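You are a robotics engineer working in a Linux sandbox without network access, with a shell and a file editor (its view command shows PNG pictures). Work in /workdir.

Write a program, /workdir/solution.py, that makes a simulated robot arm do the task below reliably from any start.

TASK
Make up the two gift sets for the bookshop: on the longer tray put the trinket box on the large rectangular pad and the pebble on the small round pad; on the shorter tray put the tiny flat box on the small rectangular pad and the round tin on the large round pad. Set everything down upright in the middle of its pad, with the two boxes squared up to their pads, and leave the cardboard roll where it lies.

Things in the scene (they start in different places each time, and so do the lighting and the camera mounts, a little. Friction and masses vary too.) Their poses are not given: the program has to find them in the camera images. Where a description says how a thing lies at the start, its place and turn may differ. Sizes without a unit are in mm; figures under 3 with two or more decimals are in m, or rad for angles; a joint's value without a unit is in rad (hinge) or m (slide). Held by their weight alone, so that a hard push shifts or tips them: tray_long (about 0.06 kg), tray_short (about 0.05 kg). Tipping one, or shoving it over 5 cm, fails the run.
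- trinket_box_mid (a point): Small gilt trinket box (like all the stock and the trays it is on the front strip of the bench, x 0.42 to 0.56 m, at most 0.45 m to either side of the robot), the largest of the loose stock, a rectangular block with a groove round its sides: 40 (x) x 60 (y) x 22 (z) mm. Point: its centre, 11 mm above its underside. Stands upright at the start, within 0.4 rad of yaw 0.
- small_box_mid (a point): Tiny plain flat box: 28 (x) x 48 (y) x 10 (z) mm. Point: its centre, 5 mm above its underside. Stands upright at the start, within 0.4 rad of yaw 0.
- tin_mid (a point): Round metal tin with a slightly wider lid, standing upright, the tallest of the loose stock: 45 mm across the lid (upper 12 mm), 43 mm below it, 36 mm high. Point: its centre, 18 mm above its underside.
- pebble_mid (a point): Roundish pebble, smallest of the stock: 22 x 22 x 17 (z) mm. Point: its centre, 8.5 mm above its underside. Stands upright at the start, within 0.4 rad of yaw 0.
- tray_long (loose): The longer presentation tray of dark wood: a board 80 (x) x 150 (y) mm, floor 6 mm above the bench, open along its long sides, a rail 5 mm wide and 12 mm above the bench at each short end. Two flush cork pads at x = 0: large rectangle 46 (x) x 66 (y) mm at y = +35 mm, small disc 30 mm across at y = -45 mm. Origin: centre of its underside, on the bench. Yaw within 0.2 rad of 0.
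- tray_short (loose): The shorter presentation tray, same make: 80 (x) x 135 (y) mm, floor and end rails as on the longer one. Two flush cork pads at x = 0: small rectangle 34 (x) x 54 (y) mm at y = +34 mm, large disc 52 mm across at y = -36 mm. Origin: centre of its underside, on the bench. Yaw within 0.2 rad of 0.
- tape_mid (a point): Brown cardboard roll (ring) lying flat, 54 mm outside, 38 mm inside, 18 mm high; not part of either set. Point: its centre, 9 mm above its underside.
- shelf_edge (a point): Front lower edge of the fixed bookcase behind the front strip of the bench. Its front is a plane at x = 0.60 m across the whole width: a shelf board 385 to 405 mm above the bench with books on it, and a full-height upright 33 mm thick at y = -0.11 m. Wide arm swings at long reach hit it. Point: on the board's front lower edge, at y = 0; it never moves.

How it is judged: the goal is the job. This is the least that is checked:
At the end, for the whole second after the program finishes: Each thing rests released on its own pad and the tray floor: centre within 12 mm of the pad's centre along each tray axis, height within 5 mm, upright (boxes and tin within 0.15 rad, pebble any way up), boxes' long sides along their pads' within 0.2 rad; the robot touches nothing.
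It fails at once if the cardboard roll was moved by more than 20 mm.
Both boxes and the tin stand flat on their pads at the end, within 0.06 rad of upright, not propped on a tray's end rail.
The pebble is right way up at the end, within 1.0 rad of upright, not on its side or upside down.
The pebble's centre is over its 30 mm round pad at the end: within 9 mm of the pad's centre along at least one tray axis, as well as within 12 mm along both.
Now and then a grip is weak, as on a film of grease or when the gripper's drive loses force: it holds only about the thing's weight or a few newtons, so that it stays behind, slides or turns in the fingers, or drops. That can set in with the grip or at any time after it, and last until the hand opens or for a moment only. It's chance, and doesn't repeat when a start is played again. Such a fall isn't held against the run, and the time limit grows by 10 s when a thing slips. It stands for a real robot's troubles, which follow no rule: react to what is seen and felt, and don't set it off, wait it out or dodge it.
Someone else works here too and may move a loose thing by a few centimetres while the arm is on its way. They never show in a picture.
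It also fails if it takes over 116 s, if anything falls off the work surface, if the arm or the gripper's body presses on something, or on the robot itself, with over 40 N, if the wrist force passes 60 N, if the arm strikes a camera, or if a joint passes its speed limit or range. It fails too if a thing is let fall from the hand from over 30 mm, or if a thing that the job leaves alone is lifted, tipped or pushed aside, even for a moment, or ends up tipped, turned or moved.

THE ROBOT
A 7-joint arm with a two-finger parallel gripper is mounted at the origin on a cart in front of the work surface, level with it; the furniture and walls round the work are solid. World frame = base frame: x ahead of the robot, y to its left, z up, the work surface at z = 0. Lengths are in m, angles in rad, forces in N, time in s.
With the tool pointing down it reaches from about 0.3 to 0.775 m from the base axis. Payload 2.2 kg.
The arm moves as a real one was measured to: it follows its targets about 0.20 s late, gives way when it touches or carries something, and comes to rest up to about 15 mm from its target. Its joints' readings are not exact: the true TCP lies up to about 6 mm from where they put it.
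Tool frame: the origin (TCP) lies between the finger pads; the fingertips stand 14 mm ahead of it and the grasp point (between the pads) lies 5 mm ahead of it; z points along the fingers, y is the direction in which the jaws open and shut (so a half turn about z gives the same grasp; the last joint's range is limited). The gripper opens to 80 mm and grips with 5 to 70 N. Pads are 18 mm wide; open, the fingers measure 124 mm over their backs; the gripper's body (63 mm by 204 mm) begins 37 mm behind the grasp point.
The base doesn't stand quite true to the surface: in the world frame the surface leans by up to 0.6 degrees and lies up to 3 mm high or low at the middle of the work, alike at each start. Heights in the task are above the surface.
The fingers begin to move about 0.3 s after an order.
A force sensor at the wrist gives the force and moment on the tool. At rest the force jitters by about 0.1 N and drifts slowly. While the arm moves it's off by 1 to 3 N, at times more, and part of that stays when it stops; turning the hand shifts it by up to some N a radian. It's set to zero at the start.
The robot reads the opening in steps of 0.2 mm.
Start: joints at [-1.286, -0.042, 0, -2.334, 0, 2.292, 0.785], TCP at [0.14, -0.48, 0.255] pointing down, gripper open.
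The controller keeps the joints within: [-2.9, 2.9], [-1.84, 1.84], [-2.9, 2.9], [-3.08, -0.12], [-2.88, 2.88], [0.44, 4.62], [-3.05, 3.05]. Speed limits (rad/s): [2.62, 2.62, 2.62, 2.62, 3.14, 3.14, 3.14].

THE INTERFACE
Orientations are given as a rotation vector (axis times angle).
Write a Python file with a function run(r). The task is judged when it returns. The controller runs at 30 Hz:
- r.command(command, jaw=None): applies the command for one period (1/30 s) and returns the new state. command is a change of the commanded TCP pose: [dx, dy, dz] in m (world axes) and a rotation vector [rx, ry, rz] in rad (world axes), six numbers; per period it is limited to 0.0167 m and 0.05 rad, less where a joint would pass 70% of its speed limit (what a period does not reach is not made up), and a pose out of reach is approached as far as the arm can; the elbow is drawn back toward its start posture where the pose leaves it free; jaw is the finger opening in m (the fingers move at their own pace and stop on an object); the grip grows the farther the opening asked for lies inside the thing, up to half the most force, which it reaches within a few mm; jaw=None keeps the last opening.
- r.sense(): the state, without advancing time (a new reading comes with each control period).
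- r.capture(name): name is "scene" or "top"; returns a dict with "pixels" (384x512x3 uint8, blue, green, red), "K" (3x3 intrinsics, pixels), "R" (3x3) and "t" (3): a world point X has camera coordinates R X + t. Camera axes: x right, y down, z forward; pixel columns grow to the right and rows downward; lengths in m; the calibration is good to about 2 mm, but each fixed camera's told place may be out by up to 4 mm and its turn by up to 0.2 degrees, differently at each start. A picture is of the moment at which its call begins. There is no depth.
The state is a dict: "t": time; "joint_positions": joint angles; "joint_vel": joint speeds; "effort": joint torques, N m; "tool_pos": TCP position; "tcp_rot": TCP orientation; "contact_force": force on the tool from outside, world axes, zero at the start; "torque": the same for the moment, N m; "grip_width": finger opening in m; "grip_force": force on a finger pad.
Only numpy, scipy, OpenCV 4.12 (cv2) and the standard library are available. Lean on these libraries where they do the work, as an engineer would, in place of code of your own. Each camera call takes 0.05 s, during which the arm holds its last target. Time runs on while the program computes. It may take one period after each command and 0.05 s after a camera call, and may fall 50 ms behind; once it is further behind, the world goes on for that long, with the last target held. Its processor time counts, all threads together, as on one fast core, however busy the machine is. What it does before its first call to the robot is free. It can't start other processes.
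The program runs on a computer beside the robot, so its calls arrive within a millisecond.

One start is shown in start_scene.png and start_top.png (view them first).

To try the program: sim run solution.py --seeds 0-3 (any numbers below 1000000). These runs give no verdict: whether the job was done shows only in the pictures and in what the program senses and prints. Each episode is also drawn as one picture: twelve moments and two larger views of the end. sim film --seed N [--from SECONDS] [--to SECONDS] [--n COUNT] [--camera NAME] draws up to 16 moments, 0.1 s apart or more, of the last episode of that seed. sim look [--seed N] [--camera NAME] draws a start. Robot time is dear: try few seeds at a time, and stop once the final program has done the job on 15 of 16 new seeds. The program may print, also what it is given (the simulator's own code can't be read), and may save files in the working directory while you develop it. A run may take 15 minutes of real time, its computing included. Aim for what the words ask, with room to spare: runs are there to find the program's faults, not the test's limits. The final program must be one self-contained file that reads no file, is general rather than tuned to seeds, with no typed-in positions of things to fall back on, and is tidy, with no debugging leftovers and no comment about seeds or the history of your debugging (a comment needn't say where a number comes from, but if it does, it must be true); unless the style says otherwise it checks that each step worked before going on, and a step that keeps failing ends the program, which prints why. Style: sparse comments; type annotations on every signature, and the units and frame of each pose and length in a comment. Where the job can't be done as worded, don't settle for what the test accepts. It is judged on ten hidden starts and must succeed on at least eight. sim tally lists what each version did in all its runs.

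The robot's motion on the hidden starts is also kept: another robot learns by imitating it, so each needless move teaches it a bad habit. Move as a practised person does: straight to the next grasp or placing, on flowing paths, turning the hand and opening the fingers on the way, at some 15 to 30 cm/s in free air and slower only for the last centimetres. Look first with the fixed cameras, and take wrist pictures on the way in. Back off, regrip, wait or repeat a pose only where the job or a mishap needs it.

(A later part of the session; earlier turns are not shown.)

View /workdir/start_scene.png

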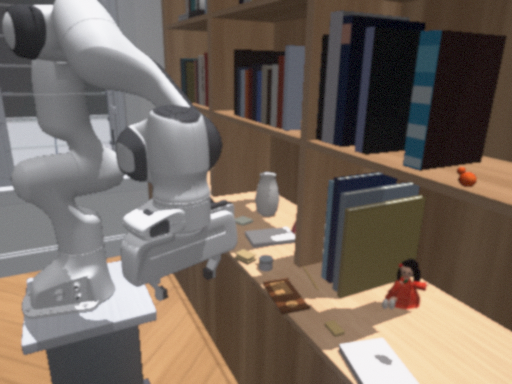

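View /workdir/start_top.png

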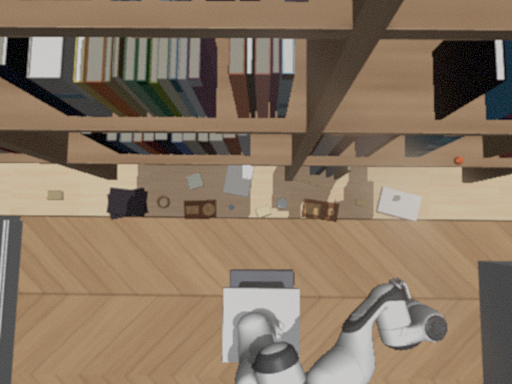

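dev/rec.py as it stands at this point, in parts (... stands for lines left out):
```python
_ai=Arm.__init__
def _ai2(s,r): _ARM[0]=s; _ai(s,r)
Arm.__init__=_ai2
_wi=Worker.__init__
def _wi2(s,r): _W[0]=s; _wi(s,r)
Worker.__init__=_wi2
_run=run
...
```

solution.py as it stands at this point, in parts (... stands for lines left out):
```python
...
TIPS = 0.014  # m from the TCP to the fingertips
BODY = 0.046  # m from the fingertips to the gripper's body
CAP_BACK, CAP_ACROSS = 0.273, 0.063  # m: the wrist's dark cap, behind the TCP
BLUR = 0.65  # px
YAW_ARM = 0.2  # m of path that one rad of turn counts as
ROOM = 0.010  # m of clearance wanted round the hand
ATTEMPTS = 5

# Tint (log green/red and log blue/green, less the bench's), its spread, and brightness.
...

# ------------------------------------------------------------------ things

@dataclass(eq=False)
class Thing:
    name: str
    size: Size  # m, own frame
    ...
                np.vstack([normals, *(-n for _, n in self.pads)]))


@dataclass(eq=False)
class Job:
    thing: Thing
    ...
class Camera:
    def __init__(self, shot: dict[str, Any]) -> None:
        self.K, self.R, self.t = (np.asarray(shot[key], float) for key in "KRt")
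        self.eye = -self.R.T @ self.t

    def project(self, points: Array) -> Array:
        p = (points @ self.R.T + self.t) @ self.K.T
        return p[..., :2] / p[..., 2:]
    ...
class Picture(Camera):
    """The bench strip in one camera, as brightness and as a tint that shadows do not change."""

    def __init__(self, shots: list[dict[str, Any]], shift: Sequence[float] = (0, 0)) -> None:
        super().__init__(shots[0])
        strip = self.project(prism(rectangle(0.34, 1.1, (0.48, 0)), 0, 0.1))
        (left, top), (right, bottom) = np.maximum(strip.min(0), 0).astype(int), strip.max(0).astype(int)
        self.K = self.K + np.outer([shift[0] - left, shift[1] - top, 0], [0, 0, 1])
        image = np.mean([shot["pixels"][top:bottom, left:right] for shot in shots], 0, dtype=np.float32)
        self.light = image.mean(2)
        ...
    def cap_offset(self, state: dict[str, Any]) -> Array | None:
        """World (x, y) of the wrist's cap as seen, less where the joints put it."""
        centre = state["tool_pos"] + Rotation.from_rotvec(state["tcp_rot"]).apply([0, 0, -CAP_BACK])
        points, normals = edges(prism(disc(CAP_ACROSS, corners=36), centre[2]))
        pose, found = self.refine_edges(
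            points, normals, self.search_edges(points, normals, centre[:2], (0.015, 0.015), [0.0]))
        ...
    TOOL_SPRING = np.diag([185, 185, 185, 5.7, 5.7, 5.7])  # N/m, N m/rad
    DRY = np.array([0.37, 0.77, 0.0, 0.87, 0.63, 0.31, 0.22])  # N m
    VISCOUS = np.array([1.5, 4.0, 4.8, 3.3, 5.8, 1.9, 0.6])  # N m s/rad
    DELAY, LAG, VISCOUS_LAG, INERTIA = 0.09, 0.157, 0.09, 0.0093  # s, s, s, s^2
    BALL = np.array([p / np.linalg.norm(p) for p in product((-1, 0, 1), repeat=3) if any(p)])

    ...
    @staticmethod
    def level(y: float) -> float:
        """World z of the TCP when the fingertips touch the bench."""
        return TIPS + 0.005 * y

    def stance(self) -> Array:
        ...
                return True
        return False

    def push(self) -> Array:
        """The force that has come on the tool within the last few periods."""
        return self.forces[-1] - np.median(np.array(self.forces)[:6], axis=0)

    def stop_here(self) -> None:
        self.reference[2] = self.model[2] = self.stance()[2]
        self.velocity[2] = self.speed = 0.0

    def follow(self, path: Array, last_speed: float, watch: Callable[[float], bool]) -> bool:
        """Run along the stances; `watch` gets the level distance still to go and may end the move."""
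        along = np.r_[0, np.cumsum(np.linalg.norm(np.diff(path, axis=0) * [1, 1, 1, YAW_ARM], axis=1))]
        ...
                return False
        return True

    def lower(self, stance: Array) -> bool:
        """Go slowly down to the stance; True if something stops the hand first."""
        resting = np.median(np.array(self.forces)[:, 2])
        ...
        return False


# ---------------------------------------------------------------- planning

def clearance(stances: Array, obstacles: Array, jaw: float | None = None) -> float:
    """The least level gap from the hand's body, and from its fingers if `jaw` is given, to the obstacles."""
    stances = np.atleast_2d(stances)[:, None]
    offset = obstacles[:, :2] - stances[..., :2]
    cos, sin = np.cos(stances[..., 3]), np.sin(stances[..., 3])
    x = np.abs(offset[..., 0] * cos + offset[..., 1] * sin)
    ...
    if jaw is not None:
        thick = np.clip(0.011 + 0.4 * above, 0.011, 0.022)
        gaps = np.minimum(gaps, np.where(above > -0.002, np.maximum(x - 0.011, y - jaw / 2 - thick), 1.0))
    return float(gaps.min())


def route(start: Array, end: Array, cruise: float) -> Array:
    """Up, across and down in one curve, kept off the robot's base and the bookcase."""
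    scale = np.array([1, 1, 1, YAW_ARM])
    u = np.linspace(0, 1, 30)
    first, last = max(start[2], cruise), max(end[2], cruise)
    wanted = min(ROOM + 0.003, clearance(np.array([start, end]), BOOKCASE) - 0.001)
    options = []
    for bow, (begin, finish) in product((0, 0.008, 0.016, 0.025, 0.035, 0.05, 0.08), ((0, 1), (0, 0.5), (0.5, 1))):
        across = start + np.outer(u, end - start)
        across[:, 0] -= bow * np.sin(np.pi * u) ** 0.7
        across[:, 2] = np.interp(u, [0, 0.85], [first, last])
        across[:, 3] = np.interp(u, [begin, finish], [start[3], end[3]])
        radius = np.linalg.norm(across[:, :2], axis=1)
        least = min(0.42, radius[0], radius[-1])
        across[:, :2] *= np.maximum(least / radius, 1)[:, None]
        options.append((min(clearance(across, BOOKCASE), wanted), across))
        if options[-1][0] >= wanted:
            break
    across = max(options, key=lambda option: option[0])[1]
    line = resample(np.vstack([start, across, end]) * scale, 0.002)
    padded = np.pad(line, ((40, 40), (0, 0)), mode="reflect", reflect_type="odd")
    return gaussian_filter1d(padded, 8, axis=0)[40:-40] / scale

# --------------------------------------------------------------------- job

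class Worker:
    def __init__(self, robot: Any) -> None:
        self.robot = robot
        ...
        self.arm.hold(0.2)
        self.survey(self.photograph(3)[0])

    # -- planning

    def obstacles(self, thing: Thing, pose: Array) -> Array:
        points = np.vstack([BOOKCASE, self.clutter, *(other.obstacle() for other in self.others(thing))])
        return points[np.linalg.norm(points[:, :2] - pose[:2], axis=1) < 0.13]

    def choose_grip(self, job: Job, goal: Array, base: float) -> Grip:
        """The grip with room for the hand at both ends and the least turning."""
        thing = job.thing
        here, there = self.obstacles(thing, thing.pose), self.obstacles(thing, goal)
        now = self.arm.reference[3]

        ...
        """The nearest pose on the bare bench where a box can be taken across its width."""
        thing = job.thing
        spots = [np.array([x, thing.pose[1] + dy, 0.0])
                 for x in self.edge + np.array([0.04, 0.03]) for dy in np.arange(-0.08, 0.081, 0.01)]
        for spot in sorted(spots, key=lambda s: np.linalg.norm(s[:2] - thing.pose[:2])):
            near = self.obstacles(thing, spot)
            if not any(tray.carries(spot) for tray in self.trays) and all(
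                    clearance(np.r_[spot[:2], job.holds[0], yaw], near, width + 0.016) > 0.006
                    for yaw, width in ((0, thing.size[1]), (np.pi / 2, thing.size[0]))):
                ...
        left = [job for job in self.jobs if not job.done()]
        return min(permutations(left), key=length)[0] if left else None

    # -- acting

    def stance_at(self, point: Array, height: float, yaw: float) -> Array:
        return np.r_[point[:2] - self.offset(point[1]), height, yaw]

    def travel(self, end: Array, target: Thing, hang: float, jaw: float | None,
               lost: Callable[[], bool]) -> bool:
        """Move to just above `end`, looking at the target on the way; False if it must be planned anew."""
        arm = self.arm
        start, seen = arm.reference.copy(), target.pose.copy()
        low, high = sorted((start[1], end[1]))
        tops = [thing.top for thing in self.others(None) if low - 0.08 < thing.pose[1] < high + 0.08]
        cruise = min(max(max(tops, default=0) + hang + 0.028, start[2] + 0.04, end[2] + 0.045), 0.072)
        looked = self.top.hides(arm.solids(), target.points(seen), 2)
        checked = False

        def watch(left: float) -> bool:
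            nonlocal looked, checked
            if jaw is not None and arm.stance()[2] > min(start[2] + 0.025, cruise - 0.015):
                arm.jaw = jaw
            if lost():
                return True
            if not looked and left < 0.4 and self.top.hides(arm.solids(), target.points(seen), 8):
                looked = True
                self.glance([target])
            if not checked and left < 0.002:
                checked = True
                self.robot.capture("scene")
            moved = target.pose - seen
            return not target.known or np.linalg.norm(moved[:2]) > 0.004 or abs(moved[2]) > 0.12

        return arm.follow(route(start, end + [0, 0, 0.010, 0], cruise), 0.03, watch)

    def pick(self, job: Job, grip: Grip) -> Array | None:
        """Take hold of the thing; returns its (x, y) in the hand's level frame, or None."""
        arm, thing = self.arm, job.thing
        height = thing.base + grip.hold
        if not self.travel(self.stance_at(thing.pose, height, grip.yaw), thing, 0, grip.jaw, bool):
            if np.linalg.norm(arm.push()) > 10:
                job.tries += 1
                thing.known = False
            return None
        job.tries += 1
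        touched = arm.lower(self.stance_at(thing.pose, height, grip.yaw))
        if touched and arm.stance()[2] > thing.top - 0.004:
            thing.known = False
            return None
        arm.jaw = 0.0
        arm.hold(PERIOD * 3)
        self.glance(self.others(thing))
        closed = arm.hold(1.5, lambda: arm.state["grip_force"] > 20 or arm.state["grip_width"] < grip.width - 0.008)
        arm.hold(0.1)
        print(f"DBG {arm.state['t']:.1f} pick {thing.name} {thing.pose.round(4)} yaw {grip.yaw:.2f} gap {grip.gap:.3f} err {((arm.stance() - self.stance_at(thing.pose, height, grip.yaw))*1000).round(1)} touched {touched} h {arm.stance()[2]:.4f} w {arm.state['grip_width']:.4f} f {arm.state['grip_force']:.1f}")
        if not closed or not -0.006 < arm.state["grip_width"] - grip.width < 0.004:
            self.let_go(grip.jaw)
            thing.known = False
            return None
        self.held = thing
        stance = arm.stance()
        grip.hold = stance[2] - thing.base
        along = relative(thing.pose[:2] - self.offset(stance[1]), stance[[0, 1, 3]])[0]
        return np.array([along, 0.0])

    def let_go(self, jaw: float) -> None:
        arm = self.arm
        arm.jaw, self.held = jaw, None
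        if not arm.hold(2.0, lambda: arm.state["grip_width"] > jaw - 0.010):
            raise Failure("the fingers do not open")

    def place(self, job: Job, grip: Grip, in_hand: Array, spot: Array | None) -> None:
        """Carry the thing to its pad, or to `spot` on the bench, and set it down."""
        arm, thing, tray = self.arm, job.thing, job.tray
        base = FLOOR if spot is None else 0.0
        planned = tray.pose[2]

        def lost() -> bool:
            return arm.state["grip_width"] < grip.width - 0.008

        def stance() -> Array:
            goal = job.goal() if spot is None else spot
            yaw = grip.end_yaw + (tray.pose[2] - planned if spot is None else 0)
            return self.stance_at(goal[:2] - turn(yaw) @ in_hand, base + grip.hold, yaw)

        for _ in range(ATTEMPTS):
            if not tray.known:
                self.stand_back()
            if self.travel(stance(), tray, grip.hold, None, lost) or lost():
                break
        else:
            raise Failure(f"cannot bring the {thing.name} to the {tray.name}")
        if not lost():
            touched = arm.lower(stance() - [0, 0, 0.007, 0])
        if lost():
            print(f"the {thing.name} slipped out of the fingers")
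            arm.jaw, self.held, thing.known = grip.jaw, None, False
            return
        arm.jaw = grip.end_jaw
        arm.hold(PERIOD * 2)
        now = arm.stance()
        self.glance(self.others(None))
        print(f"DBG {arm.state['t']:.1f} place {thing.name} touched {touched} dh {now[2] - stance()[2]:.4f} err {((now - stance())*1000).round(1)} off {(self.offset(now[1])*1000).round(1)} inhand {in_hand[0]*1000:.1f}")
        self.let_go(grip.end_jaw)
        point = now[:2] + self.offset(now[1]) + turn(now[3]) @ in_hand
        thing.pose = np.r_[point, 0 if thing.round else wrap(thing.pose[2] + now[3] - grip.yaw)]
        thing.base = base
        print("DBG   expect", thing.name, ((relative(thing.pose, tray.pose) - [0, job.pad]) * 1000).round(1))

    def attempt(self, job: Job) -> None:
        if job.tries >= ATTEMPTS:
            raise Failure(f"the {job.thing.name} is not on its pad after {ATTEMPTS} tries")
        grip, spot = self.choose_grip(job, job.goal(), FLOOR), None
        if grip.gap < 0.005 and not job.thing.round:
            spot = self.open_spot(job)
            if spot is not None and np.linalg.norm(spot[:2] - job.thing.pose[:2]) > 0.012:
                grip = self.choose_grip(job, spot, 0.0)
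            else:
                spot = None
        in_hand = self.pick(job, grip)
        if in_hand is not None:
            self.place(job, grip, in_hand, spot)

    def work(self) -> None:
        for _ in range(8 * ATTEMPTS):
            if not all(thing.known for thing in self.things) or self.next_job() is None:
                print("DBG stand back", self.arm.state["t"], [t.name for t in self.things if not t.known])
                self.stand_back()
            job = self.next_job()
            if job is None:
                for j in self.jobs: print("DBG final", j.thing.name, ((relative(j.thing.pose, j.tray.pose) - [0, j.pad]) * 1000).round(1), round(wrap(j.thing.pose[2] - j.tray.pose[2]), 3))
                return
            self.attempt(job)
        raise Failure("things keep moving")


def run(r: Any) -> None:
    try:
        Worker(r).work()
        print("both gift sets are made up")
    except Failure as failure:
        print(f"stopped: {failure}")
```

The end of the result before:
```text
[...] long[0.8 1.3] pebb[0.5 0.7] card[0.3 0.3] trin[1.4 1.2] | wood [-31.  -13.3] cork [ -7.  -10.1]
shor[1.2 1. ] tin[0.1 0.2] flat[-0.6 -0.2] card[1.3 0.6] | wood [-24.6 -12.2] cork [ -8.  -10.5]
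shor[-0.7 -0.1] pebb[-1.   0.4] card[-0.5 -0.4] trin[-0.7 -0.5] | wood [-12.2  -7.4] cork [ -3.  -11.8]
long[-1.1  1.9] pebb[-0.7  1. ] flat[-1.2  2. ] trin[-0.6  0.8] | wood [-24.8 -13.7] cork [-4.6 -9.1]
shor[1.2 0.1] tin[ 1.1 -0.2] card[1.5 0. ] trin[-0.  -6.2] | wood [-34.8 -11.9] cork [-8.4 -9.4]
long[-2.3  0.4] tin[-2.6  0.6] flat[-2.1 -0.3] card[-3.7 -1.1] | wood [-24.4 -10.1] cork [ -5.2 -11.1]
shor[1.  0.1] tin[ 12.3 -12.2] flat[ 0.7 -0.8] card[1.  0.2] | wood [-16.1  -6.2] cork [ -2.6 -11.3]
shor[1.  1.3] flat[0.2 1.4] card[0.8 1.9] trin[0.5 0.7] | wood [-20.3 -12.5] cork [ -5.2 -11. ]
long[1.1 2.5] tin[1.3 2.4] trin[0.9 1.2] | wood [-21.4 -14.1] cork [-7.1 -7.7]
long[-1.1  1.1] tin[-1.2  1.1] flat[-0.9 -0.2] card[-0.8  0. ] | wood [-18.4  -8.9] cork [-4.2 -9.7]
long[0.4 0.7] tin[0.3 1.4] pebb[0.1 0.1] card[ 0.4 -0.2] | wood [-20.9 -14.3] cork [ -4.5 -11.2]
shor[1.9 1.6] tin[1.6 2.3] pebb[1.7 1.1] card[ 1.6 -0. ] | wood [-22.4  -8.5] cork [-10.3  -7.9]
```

```bash
cd /workdir; python3 - <<'E'
s=open('solution.py').read()
def rep(a,b,n=1):
    global s
    assert s.count(a)>=1,a
    s=s.replace(a,b)
def between(a,b,new):
    global s
    i=s.index(a);j=s.index(b,i);s=s[:i]+new+s[j:]
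rep("DELAY, LAG, VISCOUS_LAG, INERTIA = 0.09,","DELAY, LAG, VISCOUS_LAG, INERTIA = 0.06,")
rep("BLUR = 0.65  # px","LEAN = 0.007  # rad, the bench's rise along world y\nBLUR = 0.65  # px")
rep("return TIPS + 0.005 * y","return TIPS + LEAN * y")
rep('''        self.eye = -self.R.T @ self.t
''','''        self.eye = -self.R.T @ self.t
        self.R = self.R @ [[1, 0, 0], [0, 1, 0], [0, LEAN, 1]]  # heights count from the bench
''')
rep("def __init__(self, shots: list[dict[str, Any]], shift: Sequence[float] = (0, 0)) -> None:","def __init__(self, shots: list[dict[str, Any]]) -> None:")
rep("rectangle(0.34, 1.1, (0.48, 0)), 0, 0.1))","rectangle(0.46, 1.3, (0.44, 0)), 0, 0.1))")
rep("self.K = self.K + np.outer([shift[0] - left, shift[1] - top, 0], [0, 0, 1])","self.K = self.K - np.outer([left, top, 0], [0, 0, 1])")
rep("corners=36), centre[2]))","corners=36), centre[2] - LEAN * centre[1]))")
between("    def follow(self","    def lower(self",'''    def follow(self, path: Array, end: Callable[[], Array], watch: Callable[[float], bool]) -> str:
        """Run along the stances, bending toward `end()`. `watch` gets the level distance left and may stop it."""
        along = np.r_[0, np.cumsum(np.linalg.norm(np.diff(path, axis=0) * [1, 1, 1, YAW_ARM], axis=1))]
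        done, bend = 0.0, np.zeros(4)
        while done < along[-1]:
            braking = np.sqrt(CREEP ** 2 + 2 * 0.22 * (along[-1] - done))
            self.speed = min(0.27, self.speed + 0.45 * PERIOD, braking)
            done += self.speed * PERIOD
            bend += 0.15 * (end() - path[-1] - bend)
            stance = np.array([np.interp(done, along, column) for column in path.T])
            self.step(stance + bend)
            if np.linalg.norm(self.forces[-1] - np.median(np.array(self.forces)[:6], axis=0)) > 8:
                self.stop_here()
                return "blocked"
            if watch(float(np.linalg.norm(path[-1, :2] - stance[:2]))):
                return "stopped"
        return "arrived"

''')
between("    def push(self","    def stop_here","")
between("    def lower(self","# ---------------------------------------------------------------- planning",'''    def lower(self, stance: Array, within: float) -> bool:
        """Creep down until `within` of the stance; True if something stops the hand first."""
        resting = np.median(np.array(self.forces)[:, 2])
        self.speed = CREEP
        for _ in range(60):
            self.step(self.reference + np.clip(stance - self.reference, -CREEP * PERIOD, CREEP * PERIOD))
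            if min(self.forces[-1][2], self.forces[-2][2]) - resting > 2.2:
                self.stop_here()
                return True
            if self.stance()[2] < stance[2] + within and self.reference[2] < stance[2] + 1e-4:
                break
        self.speed = 0.0
        return False


''')
rep("ATTEMPTS = 5","CREEP = 0.028  # m/s over the last centimetre\nATTEMPTS = 5")
rep('''def clearance(stances: Array, obstacles: Array, jaw: float | None = None) -> float:
    """The least level gap from the hand's body, and from its fingers if `jaw` is given, to the obstacles."""
    stances = np.atleast_2d(stances)[:, None]
''','''def clearance(stances: Array, obstacles: Array, jaw: float | None = None) -> Array:
    """Per stance, the level gap to the obstacles from the hand's body, and its fingers if `jaw` is given."""
    stances = stances[..., None, :]
''')
rep("return float(gaps.min())","return gaps.min(-1, initial=1.0)")
between("def route(","@dataclass\nclass Grip",'''def route(start: Array, end: Array, cruise: float) -> Array:
    """Up, across and down in one curve, kept off the robot's base and the bookcase."""
    u = np.linspace(0, 1, 32)
    across = start + np.outer(u, end - start)
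    across[:, 2] = np.interp(u, [0, 0.85], [max(start[2], cruise), max(end[2], cruise)])
    radius = np.linalg.norm(across[:, :2], axis=1)
    across[:, :2] *= np.maximum(min(0.42, radius[0], radius[-1]) / radius, 1)[:, None]
    retreats = np.arange(0, 0.1, 0.004)
    tried = across - np.outer(retreats, [1, 0, 0, 0])[:, None]
    needed = retreats[(clearance(tried, BOOKCASE[::2]) < ROOM + 0.005)[:-1].sum(0)]
    scale = np.array([1, 1, 1, YAW_ARM])
    apart = np.abs(u - u[:, None]) * np.linalg.norm((end - start) * scale)
    eased = gaussian_filter1d((needed - 0.35 * apart).max(1), 1, mode="nearest")
    across[1:-1, 0] -= np.maximum(eased, needed)[1:-1]
    line = resample(np.vstack([start, across, end]) * scale, 0.002)
    padded = np.pad(line, ((40, 40), (0, 0)), mode="reflect", reflect_type="odd")
    return gaussian_filter1d(padded, 8, axis=0)[40:-40] / scale


''')
between("class Worker:","    # -- planning",'''class Drift:
    """A measured two-number error that changes slowly along the bench."""

    def __init__(self) -> None:
        self.samples: list[Array] = []

    def add(self, y: float, error: Array) -> None:
        self.samples.append(np.r_[y, error])

    def at(self, y: float) -> Array:
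        if not self.samples:
            return np.zeros(2)
        samples = np.array(self.samples)
        distance = samples[:, 0] - y
        weight = 1 / np.hypot(1, distance / 0.15)
        rows = np.vstack([np.c_[weight, weight * distance], [0, 0.08]])
        return np.linalg.lstsq(rows, np.vstack([weight[:, None] * samples[:, 1:], [0, 0]]), rcond=None)[0][0]


class Bench:
    """Where everything is, kept up to date from the two cameras."""

    def __init__(self, robot: Any, arm: Arm, things: list[Thing]) -> None:
        self.robot, self.arm, self.things = robot, arm, things
        self.trays = [thing for thing in things if isinstance(thing, Tray)]
        self.held: Thing | None = None
        self.hand_eye = Drift()  # m: where the top camera sees the hand, less where the joints put it
        self.side_error = Drift()  # px: where the scene camera sees a thing, less where it should
        self.looked_at = 0.0  # s
        shots = [robot.capture("top") for _ in range(3)]
        self.top = Camera(shots[0])
        picture = Picture(shots)
        self.edge = picture.bench_edge()
        picture.hide([self.off_bench()])
        self.survey(picture)
        self.clutter = picture.clutter(things)

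    def off_bench(self) -> Array:
        return prism(rectangle(0.3, 1.4, (self.edge - 0.148, 0)), 0)

    def others(self, thing: Thing | None = None) -> list[Thing]:
        return [other for other in self.things if other.known and other not in (thing, self.held)]

    def find(self, thing: Thing, picture: Picture, reach: float | None) -> Array | None:
        """The thing's pose, within `reach` of its last one or else anywhere on the strip."""
        centre, span = (thing.pose[:2], (reach, reach)) if reach else (np.array([0.52, 0]), (0.075, 0.47))
        if isinstance(thing, Tray):
            yaws = np.arange(-0.42, 0.43, 0.07) + (thing.pose[2] if reach else 0)
            pose = picture.search_edges(*thing.outline(thing.pose, picture.eye), centre, span, yaws)
            pose, found = picture.refine_edges(*thing.outline(pose, picture.eye), pose)
            self.dbg = found
            return pose if found > 0.35 else None
        yaws = thing.pose[2] + np.arange(-3, 4) * 0.2 if reach else np.arange(-8, 8) * np.pi / 16
        back = picture.backdrop(self.others(thing))
        pose, score = picture.search(thing, back, centre, span, [0.0] if thing.round else yaws)
        self.dbg = score
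        if score < 0.2:
            return None
        thing.base = FLOOR if any(tray.carries(pose) for tray in self.trays) else 0.0
        return picture.refine(thing, back, pose)

    def survey(self, picture: Picture) -> None:
        """Find everything in a picture that the arm does not cover."""
        for thing in self.things:
            pose = self.find(thing, picture, 0.06) if thing.known else None
            if pose is None:
                pose = self.find(thing, picture, None)
            if pose is None:
                raise Failure(f"cannot see the {thing.name}")
            thing.pose, thing.known = pose, True

    def photograph(self, count: int = 1) -> tuple[Picture, list[Array]]:
        """A top picture with the arm and the floor blanked, and the arm's solids."""
        state, solids = self.robot.sense(), self.arm.solids()
        picture = Picture([self.robot.capture("top") for _ in range(count)])
        offset = picture.cap_offset(state) if state["tool_pos"][0] > 0.28 else None
        if offset is not None:
            self.hand_eye.add(state["tool_pos"][1], offset)
        picture.hide([*solids, self.off_bench()])
        self.looked_at = state["t"]
        return picture, solids

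    def glance(self, things: Iterable[Thing]) -> None:
        """Bring those of the things that the top camera can see up to date."""
        picture, solids = self.photograph()
        for thing in things:
            if picture.hides(solids, thing.points(thing.pose), 0.5):
                continue
            pose = self.find(thing, picture, 0.06)
            if pose is None or picture.hides(solids, thing.points(pose), 0.1):
                thing.known = False
            else:
                thing.pose = pose

    def check_from_side(self, thing: Thing) -> None:
        """See under the hand, with the scene camera, that the thing is still where it was."""
        solids = self.arm.solids()
        picture = Picture([self.robot.capture("scene")])
        picture.hide(solids)

    def obstacles(self, thing: Thing, pose: Array) -> Array:
        points = np.vstack([BOOKCASE, self.clutter, *(other.obstacle() for other in self.others(thing))])
        return points[np.linalg.norm(points[:, :2] - pose[:2], axis=1) < 0.13]


class Worker:
    def __init__(self, robot: Any) -> None:
        things, self.jobs = catalogue()
        self.arm = Arm(robot)
        self.bench = Bench(robot, self.arm, things)

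''')
between("    def obstacles(self, thing: Thing, pose: Array) -> Array:\n        points = np.vstack([BOOKCASE, self.clutter, *(other.obstacle() for other in self.others(thing))])\n        return points[np.linalg.norm(points[:, :2] - pose[:2], axis=1) < 0.13]\n\n    def choose","    def choose_grip","")
rep("self.obstacles(thing","self.bench.obstacles(thing")
rep("self.edge + np.array([0.04","self.bench.edge + np.array([0.04")
rep("if not any(tray.carries(spot) for tray in self.trays)","if not any(tray.carries(spot) for tray in self.bench.trays)")
between("    # -- acting","def run(r",'''    # -- acting

    def stance_at(self, point: Array, height: float, yaw: float) -> Array:
        return np.r_[point[:2] - self.bench.hand_eye.at(point[1]), height, yaw]

    def stand_back(self) -> None:
        """Draw the hand off the bench and look at everything."""
        x, y, _, yaw = self.arm.reference
        end = np.array([min(x, 0.325), y, 0.11, yaw])
        self.arm.follow(route(self.arm.reference, end, 0.072), end.copy, lambda _: False)
        self.arm.hold(0.2)
        self.bench.survey(self.bench.photograph(3)[0])

    def travel(self, end: Callable[[], Array], target: Thing, hang: float, jaw: float | None,
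               trouble: Callable[[], bool]) -> str:
        """Move to just above `end()`, setting the jaw and looking at the target on the way."""
        arm, bench = self.arm, self.bench
        start, goal, seen = arm.reference.copy(), end(), target.pose.copy()
        low, high = sorted((start[1], goal[1]))
        tops = [thing.top for thing in bench.others() if low - 0.08 < thing.pose[1] < high + 0.08]
        cruise = min(max(max(tops, default=0) + hang + 0.028, goal[2] + 0.045), 0.072)
        above = np.array([0, 0, 0.010, 0])
        looked, checked = bench.top.hides(arm.solids(), target.points(seen), 2), False

        def watch(left: float) -> bool:
            nonlocal looked, checked
            if jaw is not None and arm.stance()[2] > min(start[2] + 0.025, cruise - 0.015):
                arm.jaw = jaw
            if trouble():
                return True
            if not looked and left < 0.4 and bench.top.hides(arm.solids(), target.points(seen), 7):
                looked = True
                if arm.state["t"] > bench.looked_at + 0.5:
                    bench.glance(thing for thing in bench.others() if abs(thing.pose[1] - seen[1]) < 0.3)
            if not checked and left < 0.002:
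                checked = True
                bench.check_from_side(target)
            moved = target.pose - seen
            turned = not target.round and abs(wrap(moved[2])) > 0.12
            return not target.known or np.linalg.norm(moved[:2]) > 0.005 or turned

        return arm.follow(route(start, goal + above, cruise), lambda: end() + above, watch)

    def grasp(self, thing: Thing, grip: Grip) -> bool:
        """Close the fingers, looking round meanwhile, and check that they hold the thing."""
        arm = self.arm
        arm.jaw = 0.0
        arm.hold(0.2)
        self.bench.glance(self.bench.others(thing))
        closed = arm.hold(1.2, lambda: arm.state["grip_force"] > FIRM or arm.state["grip_width"] < grip.width - 0.008)
        arm.hold(2 * PERIOD)
        return closed and -0.006 < arm.state["grip_width"] - grip.width < 0.004

    def let_go(self, jaw: float) -> None:
        arm = self.arm
        arm.jaw, self.bench.held = jaw, None
        if not arm.hold(2.0, lambda: arm.state["grip_width"] > jaw - 0.010):
            raise Failure("the fingers do not open")

    def pick(self, job: Job, grip: Grip) -> bool:
        arm, thing = self.arm, job.thing

        def stance() -> Array:
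            return self.stance_at(thing.pose, thing.base + grip.hold, grip.yaw)

        outcome = self.travel(stance, thing, 0, grip.jaw, bool)
        if outcome == "stopped":
            return False
        job.tries += 1
        if outcome == "blocked" or arm.lower(stance(), 0.005) and arm.stance()[2] > thing.top - 0.004:
            print(f"the hand met something on the way to the {thing.name}")
            thing.known = False
            return False
        held = self.grasp(thing, grip)
        print(f"DBG {arm.state['t']:.1f} pick {thing.name} {thing.pose.round(4)} yaw {grip.yaw:.2f} gap {grip.gap:.3f} err {((arm.stance() - stance())*1000).round(1)} w {arm.state['grip_width']:.4f} f {arm.state['grip_force']:.1f}")
        if not held:
            print(f"the fingers did not get the {thing.name}")
            self.let_go(grip.jaw)
            thing.known = False
        return held

    def place(self, job: Job, grip: Grip, spot: Array | None) -> None:
        """Carry the thing to its pad, or to `spot` on the bench, and set it down."""
        arm, bench, thing, tray = self.arm, self.bench, job.thing, job.tray
        taken, planned = arm.stance(), tray.pose[2]
        hold, base = taken[2] - thing.base, FLOOR if spot is None else 0.0
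        # The jaws centre the thing one way; along the pads it stays where it was taken.
        in_hand = relative(thing.pose[:2] - bench.hand_eye.at(taken[1]), taken[[0, 1, 3]]) * [1, 0]
        bench.held = thing

        def lost() -> bool:
            return arm.state["grip_width"] < grip.width - 0.008

        def stance() -> Array:
            goal = job.goal() if spot is None else spot
            yaw = grip.end_yaw + (tray.pose[2] - planned if spot is None else 0)
            return self.stance_at(goal[:2] - turn(yaw) @ in_hand, base + hold, yaw)

        for _ in range(ATTEMPTS):
            if not tray.known:
                self.stand_back()
            outcome = self.travel(stance, tray, hold, None, lost)
            if outcome == "arrived":
                arm.lower(stance() - [0, 0, 0.007, 0], 0.001)
            if lost():
                print(f"the {thing.name} slipped out of the fingers")
                arm.jaw, bench.held, thing.known = grip.jaw, None, False
                return
            off = arm.stance() - stance()
            if outcome != "stopped" and np.linalg.norm(off[:2]) < 0.008 and off[2] < thing.size[2]:
                break
        else:
            raise Failure(f"cannot bring the {thing.name} to the {tray.name}")
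        arm.jaw = grip.end_jaw
        arm.hold(2 * PERIOD)
        now = arm.stance()
        bench.glance(bench.others())
        print(f"DBG {arm.state['t']:.1f} place {thing.name} {outcome} err {((now - stance())*1000).round(1)} off {(bench.hand_eye.at(now[1])*1000).round(1)} inhand {in_hand[0]*1000:.1f}")
        self.let_go(grip.end_jaw)
        point = now[:2] + bench.hand_eye.at(now[1]) + turn(now[3]) @ in_hand
        thing.pose = np.r_[point, 0 if thing.round else wrap(thing.pose[2] + now[3] - grip.yaw)]
        thing.base = base
        print("DBG   expect", thing.name, ((relative(thing.pose, tray.pose) - [0, job.pad]) * 1000).round(1))

    def attempt(self, job: Job) -> None:
        if job.tries >= ATTEMPTS:
            raise Failure(f"the {job.thing.name} is not on its pad after {ATTEMPTS} tries")
        grip, spot = self.choose_grip(job, job.goal(), FLOOR), None
        if grip.gap < 0.005 and not job.thing.round:
            spot = self.open_spot(job)
            if spot is not None and np.linalg.norm(spot[:2] - job.thing.pose[:2]) > 0.012:
                grip = self.choose_grip(job, spot, 0.0)
            else:
                spot = None
        if self.pick(job, grip):
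            self.place(job, grip, spot)

    def work(self) -> None:
        for _ in range(8 * ATTEMPTS):
            if not all(thing.known for thing in self.bench.things) or self.next_job() is None:
                print("DBG stand back", self.arm.state["t"], [t.name for t in self.bench.things if not t.known])
                self.stand_back()
            job = self.next_job()
            if job is None:
                for j in self.jobs: print("DBG final", j.thing.name, ((relative(j.thing.pose, j.tray.pose) - [0, j.pad]) * 1000).round(1), round(wrap(j.thing.pose[2] - j.tray.pose[2]), 3))
                return
            self.attempt(job)
        raise Failure("things keep moving")


''')
rep("ATTEMPTS = 5","FIRM = 15.0  # N on a pad\nATTEMPTS = 5")
open('solution.py','w').write(s)
r=open('dev/rec.py').read().replace("Worker.__init__","Bench.__init__").replace("def _wi2(s,r): _W[0]=s; _wi(s,r)","def _wi2(s,*a): _W[0]=s; _wi(s,*a)")
open('dev/rec.py','w').write(r)
E
cat > dev/cal.py <<'E'

def run(r):
    w=Worker(r);arm,b=w.arm,w.bench
    for job in sorted(w.jobs,key=lambda j:j.thing.pose[1]):
      t=job.thing
      for q in (0,1):
        for _ in range(3):
          yaw=(0 if t.round else t.pose[2])+q*np.pi/2; width=t.size[1-q]; jaw=min(width+.024,.08)
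          st=lambda:w.stance_at(t.pose,0.003,yaw)
          if clearance(st(),b.obstacles(t,t.pose),jaw)<0.005: res='skip';break
          res=w.travel(st,t,0,jaw,bool)
          if res!='stopped':break
          if not t.known:w.stand_back()
        if res!='arrived': continue
        arm.lower(st()-[0,0,.012,0],.001);arm.hold(.2);z=arm.state['tool_pos'].copy();tilt=Rotation.from_rotvec(arm.state['tcp_rot']).apply([0,1,0])[2]
        arm.lower(arm.reference+[0,0,.004,0],1);arm.jaw=0.;arm.hold(1.2);b.photograph(2);b.photograph(2)
        s=arm.stance();cap=b.hand_eye.samples[-1][1:];he=b.hand_eye.at(s[1]);wd=arm.state['grip_width']
        w.let_go(jaw);arm.hold(.2);w.stand_back()
        ax=np.array([-np.sin(s[3]),np.cos(s[3])])
        print('CAL',t.name.replace(' ','_'),*np.round([*z,tilt*jaw/2,*ax,(t.pose[:2]-s[:2])@ax,cap@ax,he@ax,wd],4))
E
cat solution.py dev/cal.py dev/rec.py > dev/x.py; mv logs/* old/; sim run dev/x.py --seeds 4-6
```

```text
seed 4: ran (47.05 s, 0.6 s of it while the program computed)
  peaks (forces smoothed over 0.04 s; joint_speed as a share of its limit): {'wrist_N': 14.82, 'joint_speed': 0.41}
  printed:
    CAL tin 0.4959 -0.0959 0.0127 0.0003 0.0028 1.0 0.0005 -0.0017 -0.0015 0.0423
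    CAL flat_box 0.5037 0.01 0.0134 -0.0001 -0.233 0.9725 0.0019 -0.0005 -0.0003 0.0476
    CAL flat_box 0.5035 0.0112 0.0139 -0.0001 -0.9765 -0.2155 0.0096 0.0059 0.0066 0.0276
    CAL pebble 0.4919 0.0877 0.0136 0.0001 -0.0083 1.0 -0.0014 -0.002 -0.0018 0.0188
    CAL trinket_box 0.5322 0.4019 0.0173 0.0002 0.133 0.9911 -0.0042 -0.0029 -0.0029 0.0598
    CAL trinket_box 0.5312 0.3991 0.0175 0.0002 -0.9911 0.1335 0.0062 0.0009 0.0012 0.0398
    log 00aa6578
seed 5: ran (55.38 s, 0.68 s of it while the program computed)
  peaks (forces smoothed over 0.04 s; joint_speed as a share of its limit): {'wrist_N': 13.0, 'joint_speed': 0.4}
  printed:
    CAL trinket_box 0.5295 -0.4091 0.0118 0.0004 -0.0255 0.9997 0.0059 -0.0017 -0.0014 0.0598
    CAL trinket_box 0.5294 -0.4038 0.0125 -0.0003 -0.9994 -0.0343 0.0058 0.0043 0.0047 0.0398
    CAL pebble 0.5311 -0.1144 0.0128 0.0 -0.0048 1.0 0.001 -0.0029 -0.0028 0.0188
    CAL flat_box 0.4876 0.1262 0.0138 -0.0001 -0.1392 0.9903 -0.002 -0.0035 -0.0033 0.0476
    CAL flat_box 0.4859 0.1267 0.0145 -0.0001 -0.9908 -0.1351 0.0054 0.0017 0.0021 0.0276
    CAL tin 0.5499 0.4003 0.0175 0.0003 -0.0079 1.0 -0.0018 -0.0031 -0.0033 0.0421
    CAL tin 0.5488 0.4022 0.0179 0.0001 -1.0 0.0077 0.0037 -0.0015 -0.0013 0.0421
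    log 00b07a5b
seed 6: ran (40.59 s, 0.59 s of it while the program computed)
  peaks (forces smoothed over 0.04 s; joint_speed as a share of its limit): {'wrist_N': 10.75, 'joint_speed': 0.41}
  printed:
    CAL pebble 0.5334 -0.4332 0.0118 0.0002 0.0064 1.0 0.0011 -0.0053 -0.0051 0.0188
    CAL pebble 0.5338 -0.4294 0.0123 -0.0003 -1.0 0.0059 0.0013 0.0004 0.0011 0.0194
    CAL trinket_box 0.4784 0.0075 0.0136 -0.0002 -0.9118 0.4105 0.0024 -0.0008 -0.0005 0.0398
    CAL flat_box 0.5195 0.3983 0.0179 0.0006 0.3861 0.9225 -0.0052 -0.0027 -0.0028 0.0476
    CAL flat_box 0.5181 0.3954 0.017 0.0002 -0.9097 0.4153 0.001 -0.003 -0.0025 0.0276
    log 00f0b586
seed 4 drawn, picture: /workdir/pics/film_24_4.png
seed 5 drawn, picture: /workdir/pics/film_24_5.png
seed 6 drawn, picture: /workdir/pics/film_24_6.png
3 run
```

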